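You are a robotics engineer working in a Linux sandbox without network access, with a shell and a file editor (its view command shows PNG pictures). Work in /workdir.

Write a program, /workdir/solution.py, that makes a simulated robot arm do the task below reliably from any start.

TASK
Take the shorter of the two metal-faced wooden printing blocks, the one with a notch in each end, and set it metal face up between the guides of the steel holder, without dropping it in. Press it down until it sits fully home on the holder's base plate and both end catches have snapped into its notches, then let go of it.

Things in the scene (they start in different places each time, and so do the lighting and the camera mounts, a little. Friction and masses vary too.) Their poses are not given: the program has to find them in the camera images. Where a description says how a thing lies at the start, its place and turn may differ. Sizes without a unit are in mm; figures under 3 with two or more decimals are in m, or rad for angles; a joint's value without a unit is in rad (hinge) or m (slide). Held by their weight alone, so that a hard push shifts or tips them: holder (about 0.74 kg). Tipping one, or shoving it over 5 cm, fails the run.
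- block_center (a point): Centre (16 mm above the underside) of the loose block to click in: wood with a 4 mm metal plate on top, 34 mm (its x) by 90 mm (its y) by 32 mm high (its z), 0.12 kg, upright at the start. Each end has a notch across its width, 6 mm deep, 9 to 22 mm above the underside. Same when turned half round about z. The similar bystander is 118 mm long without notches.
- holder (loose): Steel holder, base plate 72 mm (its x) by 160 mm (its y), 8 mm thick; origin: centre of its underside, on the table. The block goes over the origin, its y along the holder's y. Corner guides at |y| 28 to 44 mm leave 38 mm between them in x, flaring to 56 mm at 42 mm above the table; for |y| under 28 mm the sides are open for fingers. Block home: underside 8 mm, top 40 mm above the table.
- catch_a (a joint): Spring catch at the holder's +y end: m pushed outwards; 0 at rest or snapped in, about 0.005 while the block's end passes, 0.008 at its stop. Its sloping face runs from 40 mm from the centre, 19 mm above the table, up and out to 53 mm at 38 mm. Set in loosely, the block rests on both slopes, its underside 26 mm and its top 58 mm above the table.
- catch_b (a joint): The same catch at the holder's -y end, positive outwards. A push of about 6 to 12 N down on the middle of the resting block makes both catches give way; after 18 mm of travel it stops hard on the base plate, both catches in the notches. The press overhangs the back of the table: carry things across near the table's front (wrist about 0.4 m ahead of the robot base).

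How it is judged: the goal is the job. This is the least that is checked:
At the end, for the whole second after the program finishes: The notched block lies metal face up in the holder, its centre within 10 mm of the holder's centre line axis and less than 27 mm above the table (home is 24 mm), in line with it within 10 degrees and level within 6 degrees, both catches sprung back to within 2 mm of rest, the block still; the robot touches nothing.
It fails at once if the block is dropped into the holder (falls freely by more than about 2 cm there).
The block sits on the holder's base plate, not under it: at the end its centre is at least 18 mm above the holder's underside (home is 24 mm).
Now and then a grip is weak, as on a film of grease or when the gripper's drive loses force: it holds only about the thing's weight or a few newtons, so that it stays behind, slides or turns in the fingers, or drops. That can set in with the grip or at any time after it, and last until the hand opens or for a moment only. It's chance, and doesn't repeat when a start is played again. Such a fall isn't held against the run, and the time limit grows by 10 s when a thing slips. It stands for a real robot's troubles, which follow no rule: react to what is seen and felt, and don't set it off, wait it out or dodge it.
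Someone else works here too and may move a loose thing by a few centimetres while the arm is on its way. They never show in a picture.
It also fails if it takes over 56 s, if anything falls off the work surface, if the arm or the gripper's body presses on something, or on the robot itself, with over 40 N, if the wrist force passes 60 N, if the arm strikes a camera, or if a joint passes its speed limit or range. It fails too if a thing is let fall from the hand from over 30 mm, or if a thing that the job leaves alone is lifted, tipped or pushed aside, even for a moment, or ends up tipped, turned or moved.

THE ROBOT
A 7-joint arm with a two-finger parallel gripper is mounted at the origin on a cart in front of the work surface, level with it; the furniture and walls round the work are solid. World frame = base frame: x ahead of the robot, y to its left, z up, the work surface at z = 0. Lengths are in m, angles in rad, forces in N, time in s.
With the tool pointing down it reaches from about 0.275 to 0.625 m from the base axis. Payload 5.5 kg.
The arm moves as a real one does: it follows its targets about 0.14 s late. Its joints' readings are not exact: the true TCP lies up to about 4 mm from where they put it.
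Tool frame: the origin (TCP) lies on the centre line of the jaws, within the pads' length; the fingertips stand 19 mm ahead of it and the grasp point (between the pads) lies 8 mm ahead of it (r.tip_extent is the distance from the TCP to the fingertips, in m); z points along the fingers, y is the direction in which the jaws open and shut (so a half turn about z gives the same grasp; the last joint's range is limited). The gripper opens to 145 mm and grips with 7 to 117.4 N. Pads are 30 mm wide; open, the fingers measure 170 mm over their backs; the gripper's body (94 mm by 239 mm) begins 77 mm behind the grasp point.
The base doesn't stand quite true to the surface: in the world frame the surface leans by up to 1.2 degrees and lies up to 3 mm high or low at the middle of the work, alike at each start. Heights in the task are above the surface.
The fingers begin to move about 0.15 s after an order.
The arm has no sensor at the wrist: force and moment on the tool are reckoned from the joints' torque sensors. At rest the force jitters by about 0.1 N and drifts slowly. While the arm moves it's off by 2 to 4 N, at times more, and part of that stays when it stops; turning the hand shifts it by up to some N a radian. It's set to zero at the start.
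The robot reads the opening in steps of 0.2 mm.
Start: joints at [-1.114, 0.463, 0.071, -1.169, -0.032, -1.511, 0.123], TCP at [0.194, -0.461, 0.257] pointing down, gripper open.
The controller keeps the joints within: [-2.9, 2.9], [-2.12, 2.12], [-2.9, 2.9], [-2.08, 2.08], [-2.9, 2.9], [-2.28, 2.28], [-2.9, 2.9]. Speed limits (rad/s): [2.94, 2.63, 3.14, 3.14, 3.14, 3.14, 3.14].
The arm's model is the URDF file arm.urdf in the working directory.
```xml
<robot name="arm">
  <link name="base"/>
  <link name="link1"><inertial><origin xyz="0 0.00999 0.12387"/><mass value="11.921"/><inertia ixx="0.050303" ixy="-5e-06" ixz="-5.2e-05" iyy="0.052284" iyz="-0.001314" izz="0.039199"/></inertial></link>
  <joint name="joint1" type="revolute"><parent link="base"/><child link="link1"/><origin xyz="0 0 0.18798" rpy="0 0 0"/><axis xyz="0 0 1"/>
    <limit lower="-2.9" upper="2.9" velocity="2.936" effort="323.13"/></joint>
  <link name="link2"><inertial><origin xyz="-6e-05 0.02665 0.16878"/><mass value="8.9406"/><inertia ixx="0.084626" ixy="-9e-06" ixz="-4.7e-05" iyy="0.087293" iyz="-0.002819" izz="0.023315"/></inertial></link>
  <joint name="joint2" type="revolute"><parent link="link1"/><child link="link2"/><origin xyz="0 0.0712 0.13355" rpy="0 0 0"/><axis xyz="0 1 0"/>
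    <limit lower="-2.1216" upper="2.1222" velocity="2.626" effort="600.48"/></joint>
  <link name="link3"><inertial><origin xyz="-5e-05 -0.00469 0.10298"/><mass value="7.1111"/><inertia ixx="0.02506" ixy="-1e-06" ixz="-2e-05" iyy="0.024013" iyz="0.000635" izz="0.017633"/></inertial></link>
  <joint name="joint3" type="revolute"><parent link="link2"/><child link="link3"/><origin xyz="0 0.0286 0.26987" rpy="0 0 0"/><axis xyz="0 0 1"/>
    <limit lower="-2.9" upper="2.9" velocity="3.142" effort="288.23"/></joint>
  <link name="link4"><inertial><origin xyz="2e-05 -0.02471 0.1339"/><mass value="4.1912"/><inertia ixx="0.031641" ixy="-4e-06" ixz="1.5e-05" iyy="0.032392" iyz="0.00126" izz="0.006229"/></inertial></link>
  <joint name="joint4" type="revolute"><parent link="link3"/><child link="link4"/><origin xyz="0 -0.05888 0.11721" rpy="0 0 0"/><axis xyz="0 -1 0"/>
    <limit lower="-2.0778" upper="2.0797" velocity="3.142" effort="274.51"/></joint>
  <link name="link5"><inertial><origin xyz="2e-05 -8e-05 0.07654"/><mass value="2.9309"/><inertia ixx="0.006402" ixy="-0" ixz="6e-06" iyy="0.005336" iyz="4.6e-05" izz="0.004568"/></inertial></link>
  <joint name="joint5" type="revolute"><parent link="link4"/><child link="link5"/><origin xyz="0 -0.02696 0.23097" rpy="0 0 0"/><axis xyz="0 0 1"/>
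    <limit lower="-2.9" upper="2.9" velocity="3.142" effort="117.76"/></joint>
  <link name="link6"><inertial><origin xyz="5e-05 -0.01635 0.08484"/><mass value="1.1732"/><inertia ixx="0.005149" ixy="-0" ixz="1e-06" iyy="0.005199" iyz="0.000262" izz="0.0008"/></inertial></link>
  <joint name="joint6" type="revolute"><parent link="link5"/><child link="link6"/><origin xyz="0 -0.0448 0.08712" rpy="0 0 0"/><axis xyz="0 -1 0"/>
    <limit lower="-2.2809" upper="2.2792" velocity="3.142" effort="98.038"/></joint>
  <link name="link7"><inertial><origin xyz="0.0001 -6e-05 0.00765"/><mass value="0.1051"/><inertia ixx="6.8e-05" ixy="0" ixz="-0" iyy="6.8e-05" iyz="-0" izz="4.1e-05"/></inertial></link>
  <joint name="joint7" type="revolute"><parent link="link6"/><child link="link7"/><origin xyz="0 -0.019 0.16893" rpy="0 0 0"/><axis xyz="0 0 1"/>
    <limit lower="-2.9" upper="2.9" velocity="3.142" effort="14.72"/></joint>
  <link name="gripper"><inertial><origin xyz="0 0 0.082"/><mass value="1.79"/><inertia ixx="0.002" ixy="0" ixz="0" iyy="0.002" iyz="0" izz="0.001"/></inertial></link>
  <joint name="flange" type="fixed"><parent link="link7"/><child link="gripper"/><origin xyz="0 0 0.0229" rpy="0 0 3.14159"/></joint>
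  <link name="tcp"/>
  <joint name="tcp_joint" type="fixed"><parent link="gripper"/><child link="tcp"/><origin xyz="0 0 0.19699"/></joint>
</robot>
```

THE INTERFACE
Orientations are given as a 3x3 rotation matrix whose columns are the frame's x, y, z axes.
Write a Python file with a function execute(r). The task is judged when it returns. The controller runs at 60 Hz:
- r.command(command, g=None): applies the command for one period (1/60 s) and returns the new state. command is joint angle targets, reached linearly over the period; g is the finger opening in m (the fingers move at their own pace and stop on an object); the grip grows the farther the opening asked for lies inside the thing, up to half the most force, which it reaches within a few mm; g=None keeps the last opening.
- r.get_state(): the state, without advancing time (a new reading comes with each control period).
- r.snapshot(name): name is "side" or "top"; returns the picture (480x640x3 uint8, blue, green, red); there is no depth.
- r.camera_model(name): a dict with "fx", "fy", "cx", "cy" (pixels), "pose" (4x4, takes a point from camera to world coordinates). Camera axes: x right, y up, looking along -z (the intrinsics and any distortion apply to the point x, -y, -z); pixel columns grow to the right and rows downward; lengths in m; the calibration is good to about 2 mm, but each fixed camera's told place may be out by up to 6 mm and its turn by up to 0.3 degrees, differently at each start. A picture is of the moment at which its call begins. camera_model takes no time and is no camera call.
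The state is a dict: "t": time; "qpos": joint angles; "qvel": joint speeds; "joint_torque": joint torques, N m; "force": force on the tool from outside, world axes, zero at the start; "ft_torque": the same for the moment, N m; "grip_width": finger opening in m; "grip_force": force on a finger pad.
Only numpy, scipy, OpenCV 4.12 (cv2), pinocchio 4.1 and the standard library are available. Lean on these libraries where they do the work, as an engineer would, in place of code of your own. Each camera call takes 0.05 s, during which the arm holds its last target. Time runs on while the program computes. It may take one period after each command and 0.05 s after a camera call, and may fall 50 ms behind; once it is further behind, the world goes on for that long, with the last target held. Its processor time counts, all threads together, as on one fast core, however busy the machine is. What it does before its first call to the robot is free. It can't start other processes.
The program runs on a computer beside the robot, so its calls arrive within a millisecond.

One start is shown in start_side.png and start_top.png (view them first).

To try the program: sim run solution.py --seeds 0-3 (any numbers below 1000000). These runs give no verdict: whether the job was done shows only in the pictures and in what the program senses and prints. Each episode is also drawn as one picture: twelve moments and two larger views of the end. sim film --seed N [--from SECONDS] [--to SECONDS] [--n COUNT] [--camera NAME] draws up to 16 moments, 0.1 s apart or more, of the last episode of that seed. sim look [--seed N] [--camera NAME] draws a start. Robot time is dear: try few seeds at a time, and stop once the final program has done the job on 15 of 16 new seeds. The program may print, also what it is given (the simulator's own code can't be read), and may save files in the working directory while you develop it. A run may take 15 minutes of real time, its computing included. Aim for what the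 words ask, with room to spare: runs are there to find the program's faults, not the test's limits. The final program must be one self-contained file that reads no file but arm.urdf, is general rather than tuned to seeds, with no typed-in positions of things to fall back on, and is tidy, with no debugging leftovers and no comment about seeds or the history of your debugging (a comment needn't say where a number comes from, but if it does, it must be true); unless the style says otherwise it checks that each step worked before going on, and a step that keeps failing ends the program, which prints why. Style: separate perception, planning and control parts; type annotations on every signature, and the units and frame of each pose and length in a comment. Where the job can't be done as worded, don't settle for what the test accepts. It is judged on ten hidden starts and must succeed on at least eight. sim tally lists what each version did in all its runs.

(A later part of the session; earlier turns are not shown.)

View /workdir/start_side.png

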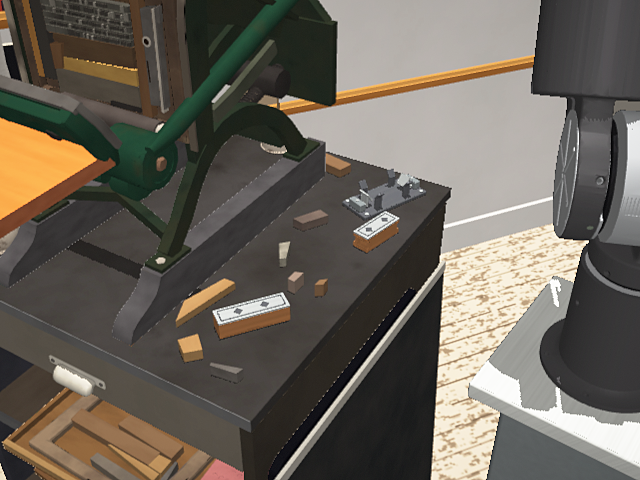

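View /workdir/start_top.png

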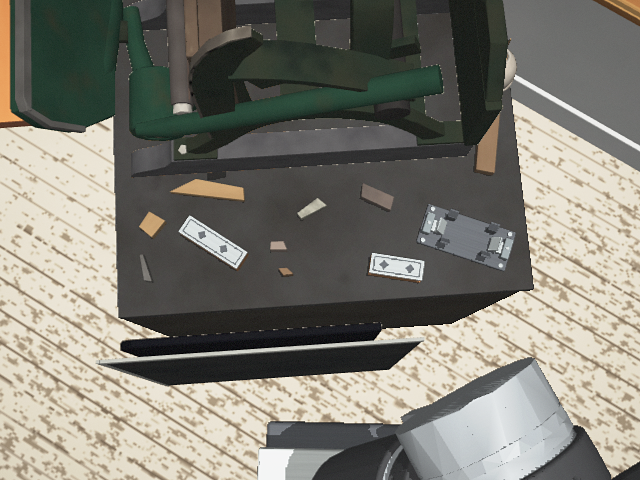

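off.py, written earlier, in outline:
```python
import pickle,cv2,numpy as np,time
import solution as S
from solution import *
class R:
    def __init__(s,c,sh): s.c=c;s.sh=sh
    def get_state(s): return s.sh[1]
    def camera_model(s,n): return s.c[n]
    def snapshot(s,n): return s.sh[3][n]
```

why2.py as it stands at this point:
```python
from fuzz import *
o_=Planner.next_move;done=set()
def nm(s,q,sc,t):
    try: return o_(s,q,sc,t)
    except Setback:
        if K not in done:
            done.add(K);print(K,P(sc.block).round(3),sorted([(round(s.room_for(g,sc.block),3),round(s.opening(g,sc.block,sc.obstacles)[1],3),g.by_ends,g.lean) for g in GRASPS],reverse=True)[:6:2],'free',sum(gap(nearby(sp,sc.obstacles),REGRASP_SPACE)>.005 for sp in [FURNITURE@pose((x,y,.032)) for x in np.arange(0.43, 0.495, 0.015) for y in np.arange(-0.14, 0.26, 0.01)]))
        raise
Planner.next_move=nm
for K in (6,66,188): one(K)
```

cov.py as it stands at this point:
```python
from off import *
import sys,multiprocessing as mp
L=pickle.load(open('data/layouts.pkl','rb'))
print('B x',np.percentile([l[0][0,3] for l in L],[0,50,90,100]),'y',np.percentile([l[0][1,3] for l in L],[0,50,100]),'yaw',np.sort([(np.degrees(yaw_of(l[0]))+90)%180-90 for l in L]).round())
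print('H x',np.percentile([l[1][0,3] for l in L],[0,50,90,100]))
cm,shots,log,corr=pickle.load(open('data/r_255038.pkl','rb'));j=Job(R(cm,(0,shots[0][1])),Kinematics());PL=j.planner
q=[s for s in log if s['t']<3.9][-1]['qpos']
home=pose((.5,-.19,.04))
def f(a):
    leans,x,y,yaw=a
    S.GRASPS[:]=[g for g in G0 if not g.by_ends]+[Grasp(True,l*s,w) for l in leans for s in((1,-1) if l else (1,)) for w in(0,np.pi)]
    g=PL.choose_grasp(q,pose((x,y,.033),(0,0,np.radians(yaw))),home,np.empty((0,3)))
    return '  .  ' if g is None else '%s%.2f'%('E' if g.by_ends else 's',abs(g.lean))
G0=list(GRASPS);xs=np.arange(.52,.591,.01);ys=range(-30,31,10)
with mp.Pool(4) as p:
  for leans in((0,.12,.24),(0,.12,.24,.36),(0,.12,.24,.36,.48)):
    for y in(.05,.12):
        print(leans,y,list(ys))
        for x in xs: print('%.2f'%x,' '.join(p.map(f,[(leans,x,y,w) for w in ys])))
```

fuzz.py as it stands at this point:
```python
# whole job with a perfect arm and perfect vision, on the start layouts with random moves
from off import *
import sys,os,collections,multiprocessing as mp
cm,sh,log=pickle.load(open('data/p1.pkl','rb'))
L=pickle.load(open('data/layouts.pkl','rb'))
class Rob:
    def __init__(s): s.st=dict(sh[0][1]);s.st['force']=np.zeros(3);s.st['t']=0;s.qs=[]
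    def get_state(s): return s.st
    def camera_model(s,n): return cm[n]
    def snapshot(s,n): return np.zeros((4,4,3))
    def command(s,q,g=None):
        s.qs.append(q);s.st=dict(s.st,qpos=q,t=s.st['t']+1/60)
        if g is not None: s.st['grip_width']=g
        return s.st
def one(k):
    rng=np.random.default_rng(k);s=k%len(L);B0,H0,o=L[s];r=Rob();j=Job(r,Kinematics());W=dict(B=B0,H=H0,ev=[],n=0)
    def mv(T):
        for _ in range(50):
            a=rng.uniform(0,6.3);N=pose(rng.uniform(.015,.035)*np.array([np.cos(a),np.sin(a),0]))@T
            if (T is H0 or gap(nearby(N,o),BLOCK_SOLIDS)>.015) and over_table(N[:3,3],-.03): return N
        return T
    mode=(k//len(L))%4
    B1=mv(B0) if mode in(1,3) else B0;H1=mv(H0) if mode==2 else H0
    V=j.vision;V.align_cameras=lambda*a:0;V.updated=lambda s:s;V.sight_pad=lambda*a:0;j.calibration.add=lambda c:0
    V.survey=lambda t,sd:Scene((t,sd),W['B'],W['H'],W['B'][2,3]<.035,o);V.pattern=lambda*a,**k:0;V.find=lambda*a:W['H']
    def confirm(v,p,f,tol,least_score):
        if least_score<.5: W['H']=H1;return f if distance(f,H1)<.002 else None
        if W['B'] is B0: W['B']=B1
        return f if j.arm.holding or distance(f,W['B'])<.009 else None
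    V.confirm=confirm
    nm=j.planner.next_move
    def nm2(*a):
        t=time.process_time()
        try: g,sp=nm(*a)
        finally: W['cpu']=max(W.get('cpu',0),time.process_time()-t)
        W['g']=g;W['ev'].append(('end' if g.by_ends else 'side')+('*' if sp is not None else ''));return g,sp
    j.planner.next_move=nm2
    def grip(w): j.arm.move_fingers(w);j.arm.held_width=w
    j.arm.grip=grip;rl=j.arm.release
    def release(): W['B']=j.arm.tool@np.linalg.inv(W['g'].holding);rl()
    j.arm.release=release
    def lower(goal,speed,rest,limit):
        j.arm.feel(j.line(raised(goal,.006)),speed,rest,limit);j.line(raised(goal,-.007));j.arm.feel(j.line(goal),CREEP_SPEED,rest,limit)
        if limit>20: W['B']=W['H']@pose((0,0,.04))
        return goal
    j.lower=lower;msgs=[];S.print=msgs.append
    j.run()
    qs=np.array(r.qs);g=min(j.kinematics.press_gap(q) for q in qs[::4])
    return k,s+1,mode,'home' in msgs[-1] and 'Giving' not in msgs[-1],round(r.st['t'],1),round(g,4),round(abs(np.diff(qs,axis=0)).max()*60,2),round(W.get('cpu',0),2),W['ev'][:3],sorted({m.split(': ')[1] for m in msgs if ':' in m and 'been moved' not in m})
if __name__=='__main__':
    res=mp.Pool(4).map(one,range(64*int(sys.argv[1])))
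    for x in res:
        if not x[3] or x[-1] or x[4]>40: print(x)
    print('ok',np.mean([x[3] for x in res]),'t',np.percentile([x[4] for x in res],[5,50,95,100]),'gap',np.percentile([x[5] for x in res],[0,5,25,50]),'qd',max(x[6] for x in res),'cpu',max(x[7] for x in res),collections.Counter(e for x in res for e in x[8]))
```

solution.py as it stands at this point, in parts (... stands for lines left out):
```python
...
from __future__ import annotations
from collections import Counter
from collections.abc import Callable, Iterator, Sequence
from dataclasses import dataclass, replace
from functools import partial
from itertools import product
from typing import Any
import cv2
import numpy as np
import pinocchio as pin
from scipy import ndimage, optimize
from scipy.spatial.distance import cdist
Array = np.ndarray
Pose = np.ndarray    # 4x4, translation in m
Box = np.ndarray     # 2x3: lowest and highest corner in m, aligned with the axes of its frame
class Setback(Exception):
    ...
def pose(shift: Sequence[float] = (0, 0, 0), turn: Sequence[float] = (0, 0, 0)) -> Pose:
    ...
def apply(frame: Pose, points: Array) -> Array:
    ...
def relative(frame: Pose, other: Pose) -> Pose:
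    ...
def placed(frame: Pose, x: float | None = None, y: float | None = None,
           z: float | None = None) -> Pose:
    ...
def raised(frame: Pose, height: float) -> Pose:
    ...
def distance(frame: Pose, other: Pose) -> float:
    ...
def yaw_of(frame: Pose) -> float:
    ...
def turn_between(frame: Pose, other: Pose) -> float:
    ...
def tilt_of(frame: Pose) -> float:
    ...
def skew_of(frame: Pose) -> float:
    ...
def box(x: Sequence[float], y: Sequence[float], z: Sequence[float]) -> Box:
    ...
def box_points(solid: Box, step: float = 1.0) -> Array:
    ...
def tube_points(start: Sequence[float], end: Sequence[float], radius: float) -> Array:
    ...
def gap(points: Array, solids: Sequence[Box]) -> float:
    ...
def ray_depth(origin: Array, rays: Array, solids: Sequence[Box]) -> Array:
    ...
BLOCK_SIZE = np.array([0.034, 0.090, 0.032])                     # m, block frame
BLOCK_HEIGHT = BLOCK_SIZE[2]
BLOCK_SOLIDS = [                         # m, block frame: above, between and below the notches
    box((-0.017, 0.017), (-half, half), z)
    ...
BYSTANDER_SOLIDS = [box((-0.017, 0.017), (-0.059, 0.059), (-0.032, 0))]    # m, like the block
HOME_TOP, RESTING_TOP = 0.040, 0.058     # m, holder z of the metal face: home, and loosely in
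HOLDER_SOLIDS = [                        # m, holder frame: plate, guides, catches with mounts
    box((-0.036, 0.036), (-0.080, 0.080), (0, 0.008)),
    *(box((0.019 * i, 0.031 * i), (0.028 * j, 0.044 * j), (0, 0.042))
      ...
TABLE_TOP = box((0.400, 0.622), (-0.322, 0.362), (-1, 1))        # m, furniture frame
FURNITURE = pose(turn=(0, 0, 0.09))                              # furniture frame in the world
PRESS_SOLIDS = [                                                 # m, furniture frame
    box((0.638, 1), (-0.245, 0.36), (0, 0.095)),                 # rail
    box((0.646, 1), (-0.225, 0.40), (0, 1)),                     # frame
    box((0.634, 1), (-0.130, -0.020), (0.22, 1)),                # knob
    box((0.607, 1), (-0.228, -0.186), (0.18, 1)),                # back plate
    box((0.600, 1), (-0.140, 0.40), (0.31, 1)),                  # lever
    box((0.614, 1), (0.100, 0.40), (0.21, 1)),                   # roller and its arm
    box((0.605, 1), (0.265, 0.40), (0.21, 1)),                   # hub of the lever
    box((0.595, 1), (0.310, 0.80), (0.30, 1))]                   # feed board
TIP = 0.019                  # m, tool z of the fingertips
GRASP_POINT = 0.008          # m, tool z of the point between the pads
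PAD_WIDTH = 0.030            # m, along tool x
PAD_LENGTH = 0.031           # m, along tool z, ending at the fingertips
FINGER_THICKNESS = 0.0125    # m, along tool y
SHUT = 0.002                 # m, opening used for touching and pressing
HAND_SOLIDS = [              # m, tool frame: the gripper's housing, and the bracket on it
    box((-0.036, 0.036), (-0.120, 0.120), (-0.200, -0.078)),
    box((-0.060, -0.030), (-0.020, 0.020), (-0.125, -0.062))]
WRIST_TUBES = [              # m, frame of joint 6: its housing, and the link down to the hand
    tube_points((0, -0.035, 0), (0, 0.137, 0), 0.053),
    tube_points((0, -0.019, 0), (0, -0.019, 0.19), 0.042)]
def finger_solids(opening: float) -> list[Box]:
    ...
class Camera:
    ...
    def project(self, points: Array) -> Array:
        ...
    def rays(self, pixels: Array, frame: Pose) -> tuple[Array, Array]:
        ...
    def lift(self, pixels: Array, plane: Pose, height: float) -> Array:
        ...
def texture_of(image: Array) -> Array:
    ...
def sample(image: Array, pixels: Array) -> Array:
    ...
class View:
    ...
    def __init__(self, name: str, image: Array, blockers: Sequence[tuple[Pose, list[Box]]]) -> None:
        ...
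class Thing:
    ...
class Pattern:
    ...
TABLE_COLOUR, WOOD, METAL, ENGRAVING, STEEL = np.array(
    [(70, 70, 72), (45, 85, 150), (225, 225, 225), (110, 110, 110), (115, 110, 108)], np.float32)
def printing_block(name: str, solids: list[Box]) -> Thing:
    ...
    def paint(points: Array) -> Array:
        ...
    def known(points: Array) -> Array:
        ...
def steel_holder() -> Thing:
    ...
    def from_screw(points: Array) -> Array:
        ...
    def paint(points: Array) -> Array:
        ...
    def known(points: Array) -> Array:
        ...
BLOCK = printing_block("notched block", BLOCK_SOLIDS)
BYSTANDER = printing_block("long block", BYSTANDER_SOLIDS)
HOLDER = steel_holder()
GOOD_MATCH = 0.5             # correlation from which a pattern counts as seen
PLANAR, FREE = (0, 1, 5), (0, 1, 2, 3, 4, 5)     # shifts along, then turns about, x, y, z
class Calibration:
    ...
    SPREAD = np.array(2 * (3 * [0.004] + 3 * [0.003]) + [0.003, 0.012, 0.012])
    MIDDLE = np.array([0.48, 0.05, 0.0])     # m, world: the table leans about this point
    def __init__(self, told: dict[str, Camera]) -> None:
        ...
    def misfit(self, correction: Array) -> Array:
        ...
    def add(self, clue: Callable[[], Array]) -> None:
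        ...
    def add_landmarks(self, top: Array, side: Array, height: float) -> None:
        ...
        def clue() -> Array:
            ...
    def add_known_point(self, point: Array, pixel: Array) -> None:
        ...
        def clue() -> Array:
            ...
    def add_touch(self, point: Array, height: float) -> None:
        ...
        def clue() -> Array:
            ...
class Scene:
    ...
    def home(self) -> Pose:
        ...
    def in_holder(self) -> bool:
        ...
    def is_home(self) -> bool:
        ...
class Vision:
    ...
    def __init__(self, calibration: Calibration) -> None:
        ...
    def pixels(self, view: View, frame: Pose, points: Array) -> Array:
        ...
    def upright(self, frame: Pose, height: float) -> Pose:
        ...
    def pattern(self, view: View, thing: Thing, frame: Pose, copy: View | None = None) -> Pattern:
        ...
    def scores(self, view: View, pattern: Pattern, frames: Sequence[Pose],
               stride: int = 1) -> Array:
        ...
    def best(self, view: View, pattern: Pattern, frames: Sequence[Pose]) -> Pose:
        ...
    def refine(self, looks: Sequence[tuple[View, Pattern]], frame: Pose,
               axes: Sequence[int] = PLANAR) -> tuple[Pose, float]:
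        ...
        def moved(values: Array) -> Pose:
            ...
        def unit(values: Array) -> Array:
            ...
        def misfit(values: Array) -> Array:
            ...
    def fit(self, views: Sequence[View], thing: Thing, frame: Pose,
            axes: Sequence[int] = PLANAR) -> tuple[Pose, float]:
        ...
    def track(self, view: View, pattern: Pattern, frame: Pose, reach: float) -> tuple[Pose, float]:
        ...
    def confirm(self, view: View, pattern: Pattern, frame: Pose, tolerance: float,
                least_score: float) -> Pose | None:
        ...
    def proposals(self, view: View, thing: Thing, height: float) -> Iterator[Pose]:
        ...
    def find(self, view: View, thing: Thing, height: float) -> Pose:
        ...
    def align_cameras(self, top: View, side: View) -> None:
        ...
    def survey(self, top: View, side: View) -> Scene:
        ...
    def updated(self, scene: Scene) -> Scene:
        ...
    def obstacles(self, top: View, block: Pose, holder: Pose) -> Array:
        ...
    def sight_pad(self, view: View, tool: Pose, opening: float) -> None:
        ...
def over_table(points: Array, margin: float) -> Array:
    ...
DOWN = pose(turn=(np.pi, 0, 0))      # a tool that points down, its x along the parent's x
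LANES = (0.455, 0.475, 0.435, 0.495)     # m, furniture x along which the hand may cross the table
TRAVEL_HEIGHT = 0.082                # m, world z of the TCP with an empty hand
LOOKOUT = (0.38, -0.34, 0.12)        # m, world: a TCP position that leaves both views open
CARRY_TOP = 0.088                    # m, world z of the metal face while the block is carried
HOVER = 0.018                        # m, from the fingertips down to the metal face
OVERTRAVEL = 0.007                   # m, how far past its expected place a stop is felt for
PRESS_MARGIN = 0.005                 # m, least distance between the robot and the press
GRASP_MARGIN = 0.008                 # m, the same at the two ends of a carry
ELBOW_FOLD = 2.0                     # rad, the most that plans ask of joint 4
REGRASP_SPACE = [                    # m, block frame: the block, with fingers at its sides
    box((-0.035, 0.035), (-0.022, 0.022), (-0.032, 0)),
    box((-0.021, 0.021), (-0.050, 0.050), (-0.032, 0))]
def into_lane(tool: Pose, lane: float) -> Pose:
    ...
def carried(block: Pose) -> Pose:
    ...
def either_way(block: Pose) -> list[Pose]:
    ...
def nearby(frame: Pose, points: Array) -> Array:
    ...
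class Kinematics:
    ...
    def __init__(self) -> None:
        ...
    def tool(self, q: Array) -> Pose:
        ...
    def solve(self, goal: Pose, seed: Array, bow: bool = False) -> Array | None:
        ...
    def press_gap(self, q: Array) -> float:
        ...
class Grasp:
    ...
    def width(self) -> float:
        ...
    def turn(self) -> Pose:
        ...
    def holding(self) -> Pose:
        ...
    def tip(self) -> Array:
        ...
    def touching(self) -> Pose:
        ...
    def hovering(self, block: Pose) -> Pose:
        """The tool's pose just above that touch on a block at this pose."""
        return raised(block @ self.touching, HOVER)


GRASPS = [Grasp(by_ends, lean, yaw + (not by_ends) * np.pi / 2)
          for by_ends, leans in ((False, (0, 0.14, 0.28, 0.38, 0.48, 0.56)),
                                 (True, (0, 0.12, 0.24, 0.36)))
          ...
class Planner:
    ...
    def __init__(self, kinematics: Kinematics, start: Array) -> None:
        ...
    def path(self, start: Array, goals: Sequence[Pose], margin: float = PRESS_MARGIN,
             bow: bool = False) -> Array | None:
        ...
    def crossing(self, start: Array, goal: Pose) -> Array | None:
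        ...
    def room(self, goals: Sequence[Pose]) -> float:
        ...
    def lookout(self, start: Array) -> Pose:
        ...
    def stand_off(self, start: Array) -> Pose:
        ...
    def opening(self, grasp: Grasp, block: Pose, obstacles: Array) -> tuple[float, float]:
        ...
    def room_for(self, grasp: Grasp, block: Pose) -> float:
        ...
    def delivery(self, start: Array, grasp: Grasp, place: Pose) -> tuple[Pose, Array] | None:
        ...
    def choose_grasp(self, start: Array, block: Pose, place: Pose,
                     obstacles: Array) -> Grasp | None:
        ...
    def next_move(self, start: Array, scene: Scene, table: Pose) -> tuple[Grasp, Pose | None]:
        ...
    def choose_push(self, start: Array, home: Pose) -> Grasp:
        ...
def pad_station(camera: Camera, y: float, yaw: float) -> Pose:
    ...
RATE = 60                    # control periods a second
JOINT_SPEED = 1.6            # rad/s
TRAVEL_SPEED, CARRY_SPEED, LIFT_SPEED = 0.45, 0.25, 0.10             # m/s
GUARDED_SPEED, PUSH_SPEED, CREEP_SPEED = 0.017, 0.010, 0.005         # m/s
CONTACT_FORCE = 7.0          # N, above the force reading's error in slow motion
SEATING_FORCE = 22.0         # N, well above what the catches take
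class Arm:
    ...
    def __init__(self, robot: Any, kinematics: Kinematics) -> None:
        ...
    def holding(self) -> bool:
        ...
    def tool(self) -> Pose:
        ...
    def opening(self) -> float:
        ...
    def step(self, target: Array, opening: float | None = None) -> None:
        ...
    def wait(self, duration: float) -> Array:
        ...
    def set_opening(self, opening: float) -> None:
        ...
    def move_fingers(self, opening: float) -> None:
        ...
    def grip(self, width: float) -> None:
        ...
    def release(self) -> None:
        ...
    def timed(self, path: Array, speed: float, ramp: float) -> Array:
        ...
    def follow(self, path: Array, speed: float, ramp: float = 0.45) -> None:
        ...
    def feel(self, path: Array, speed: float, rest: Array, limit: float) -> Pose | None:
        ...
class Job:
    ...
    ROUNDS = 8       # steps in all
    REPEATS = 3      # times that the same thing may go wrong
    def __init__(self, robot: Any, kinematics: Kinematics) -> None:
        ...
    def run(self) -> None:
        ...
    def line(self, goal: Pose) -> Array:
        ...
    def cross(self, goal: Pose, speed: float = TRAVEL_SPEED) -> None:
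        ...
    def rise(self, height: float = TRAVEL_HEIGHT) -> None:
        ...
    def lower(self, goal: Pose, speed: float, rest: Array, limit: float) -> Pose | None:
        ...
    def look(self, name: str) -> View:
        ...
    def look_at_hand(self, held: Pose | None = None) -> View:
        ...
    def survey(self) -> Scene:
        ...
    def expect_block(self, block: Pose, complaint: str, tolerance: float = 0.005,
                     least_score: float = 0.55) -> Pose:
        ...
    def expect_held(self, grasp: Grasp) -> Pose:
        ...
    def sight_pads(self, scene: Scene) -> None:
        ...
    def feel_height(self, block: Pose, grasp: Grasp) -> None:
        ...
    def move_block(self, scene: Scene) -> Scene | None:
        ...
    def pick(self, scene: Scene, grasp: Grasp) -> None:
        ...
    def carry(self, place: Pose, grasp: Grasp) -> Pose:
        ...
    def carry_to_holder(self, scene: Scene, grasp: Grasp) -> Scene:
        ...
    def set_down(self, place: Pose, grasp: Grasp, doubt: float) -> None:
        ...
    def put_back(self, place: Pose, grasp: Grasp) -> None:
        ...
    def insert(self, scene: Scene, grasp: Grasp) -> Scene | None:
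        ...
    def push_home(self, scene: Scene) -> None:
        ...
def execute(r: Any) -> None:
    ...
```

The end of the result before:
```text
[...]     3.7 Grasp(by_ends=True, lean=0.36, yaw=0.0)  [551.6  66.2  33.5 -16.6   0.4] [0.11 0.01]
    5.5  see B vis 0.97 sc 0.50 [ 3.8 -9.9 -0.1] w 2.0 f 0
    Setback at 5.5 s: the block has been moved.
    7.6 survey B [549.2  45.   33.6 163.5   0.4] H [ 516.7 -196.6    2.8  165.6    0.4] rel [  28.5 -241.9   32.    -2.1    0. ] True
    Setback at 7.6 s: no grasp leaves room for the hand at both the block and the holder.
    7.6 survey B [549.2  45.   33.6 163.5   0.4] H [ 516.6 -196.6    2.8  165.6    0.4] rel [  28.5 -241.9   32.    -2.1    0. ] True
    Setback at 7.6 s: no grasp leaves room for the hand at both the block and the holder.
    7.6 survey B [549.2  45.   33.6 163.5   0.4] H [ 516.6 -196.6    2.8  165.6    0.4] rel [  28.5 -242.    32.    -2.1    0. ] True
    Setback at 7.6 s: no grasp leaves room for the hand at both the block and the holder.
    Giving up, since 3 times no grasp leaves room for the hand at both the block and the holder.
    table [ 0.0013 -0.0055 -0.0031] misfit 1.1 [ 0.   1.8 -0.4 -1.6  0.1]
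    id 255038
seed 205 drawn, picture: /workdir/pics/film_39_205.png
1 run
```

```bash
cd /workdir && sed -i 's/if least_score<.5:/if least_score==.4:/' fuzz.py && cat > why2.py <<'E'
from off import *
cm,shots,log,corr=pickle.load(open(f'data/r_255038.pkl','rb'));j=Job(R(cm,(0,shots[0][1])),Kinematics());j.calibration.misfit(corr);V=j.vision;PL=j.planner;K=j.kinematics
sc=V.survey(View('top',shots[-2][2],[]),View('side',shots[-1][2],[]));print(P(sc.block),P(sc.holder))
q=log[-1]['qpos'];print(q,P(K.tool(q)))
for g in GRASPS:
    a=PL.room_for(g,sc.block);b=max(PL.room_for(g,w) for w in either_way(sc.home))
    if a>0:
        ap=PL.crossing(q,carried(sc.block)@g.holding)
        print(g,round(a,4),round(b,4),np.round(PL.opening(g,sc.block,sc.obstacles),4),ap is not None,ap is not None and bool(PL.delivery(ap[-1],g,sc.home)),PL.crossing(q,g.hovering(sc.block)) is not None)
        goal=carried(sc.block)@g.holding
        if ap is None:
            for l in LANES: print(l,K.solve(into_lane(goal,l),PL.middle,bow=True))
E
python3 why2.py;  OMP_NUM_THREADS=1 python3 fuzz.py 4
```

```text
[  0.5492   0.045    0.0336 163.501    0.3611] [  0.5166  -0.1966   0.0028 165.5784   0.3611]
[-0.6738  0.5772  0.0708 -1.4275 -0.0437 -1.1355  1.0579] [  0.3817  -0.3399   0.1206 -94.7668 179.8209]
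Grasp(by_ends=True, lean=-0.24, yaw=0.0) 0.0132 0.0 [0.11 0.01] True False True
Grasp(by_ends=True, lean=-0.12, yaw=0.0) 0.0002 0.0 [0.11 0.01] False False False
0.455 [ 0.1932  0.3954  0.0708 -1.859  -0.1348 -0.7882 -2.5065]
0.475 [ 0.1876  0.4377  0.0708 -1.789  -0.134  -0.8154 -2.5167]
0.435 [ 0.1996  0.3531  0.0708 -1.9268 -0.1354 -0.7631 -2.4959]
0.495 [ 0.1827  0.4804  0.0708 -1.7166 -0.1332 -0.8446 -2.5266]
Grasp(by_ends=True, lean=0.12, yaw=3.141592653589793) 0.0002 0.0498 [0.11 0.01] False False False
0.455 [ 0.1932  0.3954  0.0708 -1.859  -0.1348 -0.7882  0.6351]
0.475 [ 0.1876  0.4377  0.0708 -1.789  -0.134  -0.8154  0.6249]
0.435 [ 0.1996  0.3531  0.0708 -1.9268 -0.1354 -0.7631  0.6457]
0.495 [ 0.1827  0.4804  0.0708 -1.7166 -0.1332 -0.8446  0.615 ]
Grasp(by_ends=True, lean=0.24, yaw=3.141592653589793) 0.0132 0.0716 [0.11 0.01] True True True
(66, 3, 1, False, 8.7, np.float64(0.0089), np.float64(1.6), 4.1, ['end'], ['no grasp leaves room for the hand at both the block and the holder.'])
(93, 30, 1, False, 6.9, np.float64(0.0201), np.float64(1.6), 4.32, ['side'], ['no grasp leaves room for the hand at both the block and the holder.'])
(112, 49, 1, True, 43.6, np.float64(0.016), np.float64(1.6), 1.03, ['end', 'side*', 'end'], [])
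(132, 5, 2, True, 49.5, np.float64(0.0156), np.float64(1.6), 0.2, ['side', 'end'], ['this grasp has no room where the block is to go.'])
(167, 40, 2, True, 42.2, np.float64(0.0263), np.float64(1.6), 0.23, ['side', 'side'], ['this grasp has no room where the block is to go.'])
(179, 52, 2, True, 45.0, np.float64(0.0206), np.float64(1.6), 0.21, ['side', 'side'], ['this grasp has no room where the block is to go.'])
(184, 57, 2, True, 47.4, np.float64(0.0209), np.float64(1.6), 0.14, ['side', 'end'], ['this grasp has no room where the block is to go.'])
(188, 61, 2, True, 60.9, np.float64(0.0142), np.float64(1.6), 0.57, ['side', 'side*', 'end'], ['this grasp has no room where the block is to go.'])
(194, 3, 3, False, 8.7, np.float64(0.0089), np.float64(1.6), 4.67, ['end'], ['no grasp leaves room for the hand at both the block and the holder.'])
(198, 7, 3, True, 44.6, np.float64(0.007), np.float64(1.6), 1.28, ['end', 'side*', 'side'], [])
(210, 19, 3, True, 42.1, np.float64(0.0099), np.float64(1.6), 0.61, ['end', 'side*', 'end'], [])
(211, 20, 3, False, 6.6, np.float64(0.0265), np.float64(1.6), 3.83, ['side'], ['no grasp leaves room for the hand at both the block and the holder.'])
ok 0.984375 t [21.775 27.6   32.8   60.9  ] gap [0.0064 0.0099 0.0165 0.0211] qd 1.6 cpu 4.67 Counter({'end': 216, 'side': 169, 'side*': 4})
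```

```bash
cd /workdir && cat >> why2.py <<'E'
print(len(GRASPS))
for l in(.24,.28,.3,.32,.36):
  g=Grasp(True,l,np.pi);q=PL.middle
  for T in(carried(sc.block)@g.holding,sc.block@g.holding,raised(sc.block@g.holding,-.007),g.hovering(sc.block)):
    q=K.solve(T,q);print(l,q,None if q is None else round(K.press_gap(q),4))
    if q is None:break
E
python3 why2.py | tail -22
```

```text
Grasp(by_ends=True, lean=0.24, yaw=3.141592653589793) 0.0132 0.0716 [0.11 0.01] True True True
36
0.24 [ 0.214   0.5196  0.0708 -1.7048 -0.2537 -0.7277  0.7331] 0.0132
0.24 [ 0.2118  0.6076  0.0708 -1.7717 -0.3175 -0.5791  0.8037] 0.0249
0.24 [ 0.2114  0.62    0.0708 -1.7791 -0.3283 -0.5604  0.8151] 0.0262
0.24 [ 0.2015  0.5741  0.0708 -1.6903 -0.2666 -0.6872  0.7349] 0.0063
0.28 [ 0.2283  0.4966  0.0708 -1.7727 -0.3145 -0.6583  0.8028] 0.0179
0.28 [ 0.2239  0.5886  0.0708 -1.8436 -0.4094 -0.5056  0.9047] 0.0315
0.28 [ 0.223   0.6016  0.0708 -1.8517 -0.4262 -0.4862  0.922 ] 0.0326
0.28 [ 0.2153  0.5502  0.0708 -1.7615 -0.3332 -0.6158  0.8108] 0.012
0.3 [ 0.2352  0.4859  0.0708 -1.8071 -0.3507 -0.6237  0.8436] 0.0202
0.3 [ 0.2289  0.58    0.0708 -1.8808 -0.4677 -0.4689  0.9672] 0.0348
0.3 [ 0.2276  0.5932  0.0708 -1.8895 -0.489  -0.4492  0.9888] 0.0359
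0.3 [ 0.2219  0.5391  0.0708 -1.7976 -0.3735 -0.5802  0.8558] 0.0149
0.32 [ 0.2419  0.4757  0.0708 -1.8419 -0.3917 -0.5893  0.8892] 0.0224
0.32 [ 0.2328  0.572   0.0708 -1.9191 -0.5372 -0.4325  1.0403] 0.0379
0.32 [ 0.2308  0.5855  0.0708 -1.9286 -0.5646 -0.4125  1.0676] 0.0391
0.32 [ 0.2281  0.5286  0.0708 -1.8342 -0.4198 -0.5448  0.9068] 0.0178
0.36 [ 0.2538  0.4572  0.0708 -1.913  -0.4921 -0.5213  0.9984] 0.0257
0.36 [ 0.2344  0.5577  0.0708 -1.9998 -0.7235 -0.3619  1.2294] 0.0435
0.36 [ 0.2296  0.5716  0.0708 -2.0111 -0.7705 -0.342   1.2742] 0.0457
0.36 [ 0.2385  0.5094  0.0708 -1.9096 -0.5357 -0.4749  1.0313] 0.0236
```

```bash
cd /workdir && sed -i 's/for leans in((0,.12,.24),(0,.12,.24,.36),(0,.12,.24,.36,.48)):/for leans in((0,.12,.24,.3),(0,.12,.24,.3,.36)):/; s/home=pose((.5,-.19,.04))/home=pose((.48,-.16,.04))/; s/^print(.[BH] x.*//' cov.py && OMP_NUM_THREADS=1 python3 cov.py
```

```text
(0, 0.12, 0.24, 0.3) 0.05 [-30, -20, -10, 0, 10, 20, 30]
0.52 s0.38 s0.56 E0.12 E0.00 E0.00 E0.12 E0.12
0.53 s0.56 E0.24 E0.12 E0.12 E0.12 E0.12 E0.24
0.54 s0.56 E0.30 E0.24 E0.12 E0.12 E0.12 E0.24
0.55   .   E0.30 E0.24 E0.12 E0.12 E0.24 E0.30
0.56   .     .   E0.30 E0.24 E0.12 E0.24 E0.30
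0.57   .     .   E0.30 E0.24 E0.24 E0.30 E0.30
0.58   .     .     .   E0.30 E0.24 E0.30   .  
0.59   .     .     .   E0.30 E0.30   .     .  
(0, 0.12, 0.24, 0.3) 0.12 [-30, -20, -10, 0, 10, 20, 30]
0.52 s0.48 E0.24 E0.12 E0.12 E0.12 E0.12 E0.24
0.53 s0.56 E0.30 E0.12 E0.12 E0.12 E0.12 E0.24
0.54   .   E0.30 E0.24 E0.12 E0.12 E0.24 E0.30
0.55   .     .   E0.30 E0.12 E0.12 E0.24 E0.30
0.56   .     .   E0.30 E0.24 E0.24 E0.30 E0.30
0.57   .     .     .   E0.30 E0.24 E0.30   .  
0.58   .     .     .   E0.30 E0.30 E0.30   .  
0.59   .     .     .     .   E0.30   .     .  
(0, 0.12, 0.24, 0.3, 0.36) 0.05 [-30, -20, -10, 0, 10, 20, 30]
0.52 s0.38 s0.56 E0.12 E0.00 E0.00 E0.12 E0.12
0.53 s0.56 E0.24 E0.12 E0.12 E0.12 E0.12 E0.24
0.54 s0.56 E0.30 E0.24 E0.12 E0.12 E0.12 E0.24
0.55   .   E0.36 E0.24 E0.12 E0.12 E0.24 E0.30
0.56   .   E0.36 E0.30 E0.24 E0.12 E0.24 E0.36
0.57   .     .   E0.36 E0.24 E0.24 E0.30 E0.36
0.58   .     .   E0.36 E0.30 E0.24 E0.36   .  
0.59   .     .     .   E0.36 E0.30 E0.36   .  
(0, 0.12, 0.24, 0.3, 0.36) 0.12 [-30, -20, -10, 0, 10, 20, 30]
0.52 s0.48 E0.24 E0.12 E0.12 E0.12 E0.12 E0.24
0.53 s0.56 E0.30 E0.12 E0.12 E0.12 E0.12 E0.24
0.54   .   E0.36 E0.24 E0.12 E0.12 E0.24 E0.30
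0.55   .   E0.36 E0.30 E0.12 E0.12 E0.24 E0.36
0.56   .     .   E0.36 E0.24 E0.24 E0.30 E0.36
0.57   .     .   E0.36 E0.30 E0.24 E0.30   .  
0.58   .     .     .   E0.36 E0.30 E0.36   .  
0.59   .     .     .   E0.36 E0.36   .     .
```

```bash
cd /workdir && sed -i 's/(True, (0, 0.12, 0.24, 0.36)))/(True, (0, 0.12, 0.24, 0.30, 0.36)))/' solution.py && OMP_NUM_THREADS=1 python3 fuzz.py 4 | cut -c1-170 && cat > f36.py <<'E'
from off import *
L=pickle.load(open('data/layouts.pkl','rb'))
cm,shots,log,corr=pickle.load(open('data/r_255038.pkl','rb'));j=Job(R(cm,(0,shots[0][1])),Kinematics());PL=j.planner
q=log[-1]['qpos'];G0=list(GRASPS)
for i,(B,H,o) in enumerate(L):
    GRASPS[:]=G0;g=PL.choose_grasp(q,B,H@pose((0,0,.04)),o)
    GRASPS[:]=[g for g in G0 if g.by_ends and abs(g.lean)>.33];f=PL.choose_grasp(q,B,H@pose((0,0,.04)),o)
    if f or (g and g.by_ends and abs(g.lean)>.25):print(i+1,P(B)[:4],P(H)[:2],g,bool(f))
E
OMP_NUM_THREADS=1 python3 f36.py
```

```text
(66, 3, 1, False, 8.5, np.float64(0.0155), np.float64(1.6), 4.03, ['end'], ['no grasp leaves room for the hand at both the block and the holder.'])
(93, 30, 1, False, 6.9, np.float64(0.0201), np.float64(1.6), 4.63, ['side'], ['no grasp leaves room for the hand at both the block and the holder.'])
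(112, 49, 1, True, 43.6, np.float64(0.016), np.float64(1.6), 1.05, ['end', 'side*', 'end'], [])
(130, 3, 2, True, 48.1, np.float64(0.0124), np.float64(1.6), 0.13, ['end', 'end'], ['this grasp has no room where the block is to go.'])
(132, 5, 2, True, 49.5, np.float64(0.0156), np.float64(1.6), 0.15, ['side', 'end'], ['this grasp has no room where the block is to go.'])
(167, 40, 2, True, 42.2, np.float64(0.0263), np.float64(1.6), 0.18, ['side', 'side'], ['this grasp has no room where the block is to go.'])
(179, 52, 2, True, 45.0, np.float64(0.0206), np.float64(1.6), 0.27, ['side', 'side'], ['this grasp has no room where the block is to go.'])
(184, 57, 2, True, 47.4, np.float64(0.0209), np.float64(1.6), 0.22, ['side', 'end'], ['this grasp has no room where the block is to go.'])
(188, 61, 2, True, 60.9, np.float64(0.0142), np.float64(1.6), 0.71, ['side', 'side*', 'end'], ['this grasp has no room where the block is to go.'])
(194, 3, 3, False, 8.5, np.float64(0.0155), np.float64(1.6), 4.07, ['end'], ['no grasp leaves room for the hand at both the block and the holder.'])
(198, 7, 3, True, 44.6, np.float64(0.007), np.float64(1.6), 1.31, ['end', 'side*', 'side'], [])
(211, 20, 3, False, 6.6, np.float64(0.0265), np.float64(1.6), 4.2, ['side'], ['no grasp leaves room for the hand at both the block and the holder.'])
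ok 0.984375 t [21.775 27.6   32.8   60.9  ] gap [0.0064 0.0099 0.0166 0.0211] qd 1.6 cpu 4.63 Counter({'end': 217, 'side': 169, 'side*': 3})
1 [ 0.5012  0.1315  0.032  76.8023] [ 0.491  -0.1299] Grasp(by_ends=False, lean=0.14, yaw=4.71238898038469) True
3 [   0.5362    0.1079    0.032  -138.8413] [ 0.4645 -0.1556] Grasp(by_ends=True, lean=0.3, yaw=3.141592653589793) False
7 [   0.4665    0.3317    0.032  -105.669 ] [ 0.522  -0.1383] Grasp(by_ends=True, lean=0.36, yaw=3.141592653589793) True
8 [   0.5136    0.1303    0.032  -123.0731] [ 0.5295 -0.1894] Grasp(by_ends=True, lean=-0.36, yaw=0.0) True
9 [  0.4967   0.0542   0.032  -51.344 ] [ 0.5037 -0.1497] Grasp(by_ends=True, lean=0.36, yaw=0.0) True
10 [  0.4603   0.2093   0.032  116.7593] [ 0.5219 -0.1686] Grasp(by_ends=True, lean=0.3, yaw=3.141592653589793) True
20 [  0.5215   0.0265   0.032  -43.6378] [ 0.4928 -0.1726] Grasp(by_ends=False, lean=-0.56, yaw=4.71238898038469) True
23 [  0.4957   0.2337   0.032  -12.3117] [ 0.5492 -0.1814] Grasp(by_ends=True, lean=0.24, yaw=0.0) True
24 [  0.4637   0.2368   0.032  124.8143] [ 0.5296 -0.1954] Grasp(by_ends=True, lean=0.24, yaw=3.141592653589793) True
27 [  0.4498   0.2522   0.032  162.7276] [ 0.5232 -0.1787] Grasp(by_ends=False, lean=-0.48, yaw=1.5707963267948966) True
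29 [  0.4943   0.2491   0.032  -10.6037] [ 0.5305 -0.1887] Grasp(by_ends=True, lean=0.12, yaw=0.0) True
31 [   0.4725    0.2558    0.032  -111.0356] [ 0.5234 -0.1654] Grasp(by_ends=True, lean=0.36, yaw=3.141592653589793) True
34 [ 0.5432  0.0708  0.032  30.4666] [ 0.5207 -0.1646] Grasp(by_ends=True, lean=0.3, yaw=0.0) True
37 [  0.4937   0.1011   0.032  129.2811] [ 0.548  -0.1793] Grasp(by_ends=True, lean=0.36, yaw=3.141592653589793) True
43 [  0.4773   0.3382   0.032  174.2022] [ 0.4946 -0.1728] Grasp(by_ends=True, lean=0, yaw=3.141592653589793) True
44 [   0.481     0.3516    0.032  -133.7499] [ 0.4947 -0.1495] Grasp(by_ends=True, lean=0.3, yaw=3.141592653589793) True
46 [   0.462     0.2879    0.032  -140.4646] [ 0.5213 -0.1988] Grasp(by_ends=True, lean=0.12, yaw=3.141592653589793) True
49 [  0.4667   0.2306   0.032  -60.6442] [ 0.5105 -0.1851] Grasp(by_ends=True, lean=0.36, yaw=0.0) True
50 [  0.4783   0.2057   0.032  134.5319] [ 0.5197 -0.173 ] Grasp(by_ends=True, lean=0.24, yaw=3.141592653589793) True
51 [  0.4794   0.0648   0.032  -81.769 ] [ 0.5603 -0.1836] Grasp(by_ends=True, lean=0.36, yaw=0.0) True
56 [   0.4772    0.2006    0.032  -110.3902] [ 0.515  -0.1595] Grasp(by_ends=True, lean=-0.36, yaw=0.0) True
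59 [   0.4816   -0.0421    0.032  -138.0741] [ 0.483 -0.195] Grasp(by_ends=False, lean=0.14, yaw=1.5707963267948966) True
62 [  0.5021   0.1436   0.032  -34.0669] [ 0.502 -0.191] Grasp(by_ends=False, lean=-0.28, yaw=4.71238898038469) True
```

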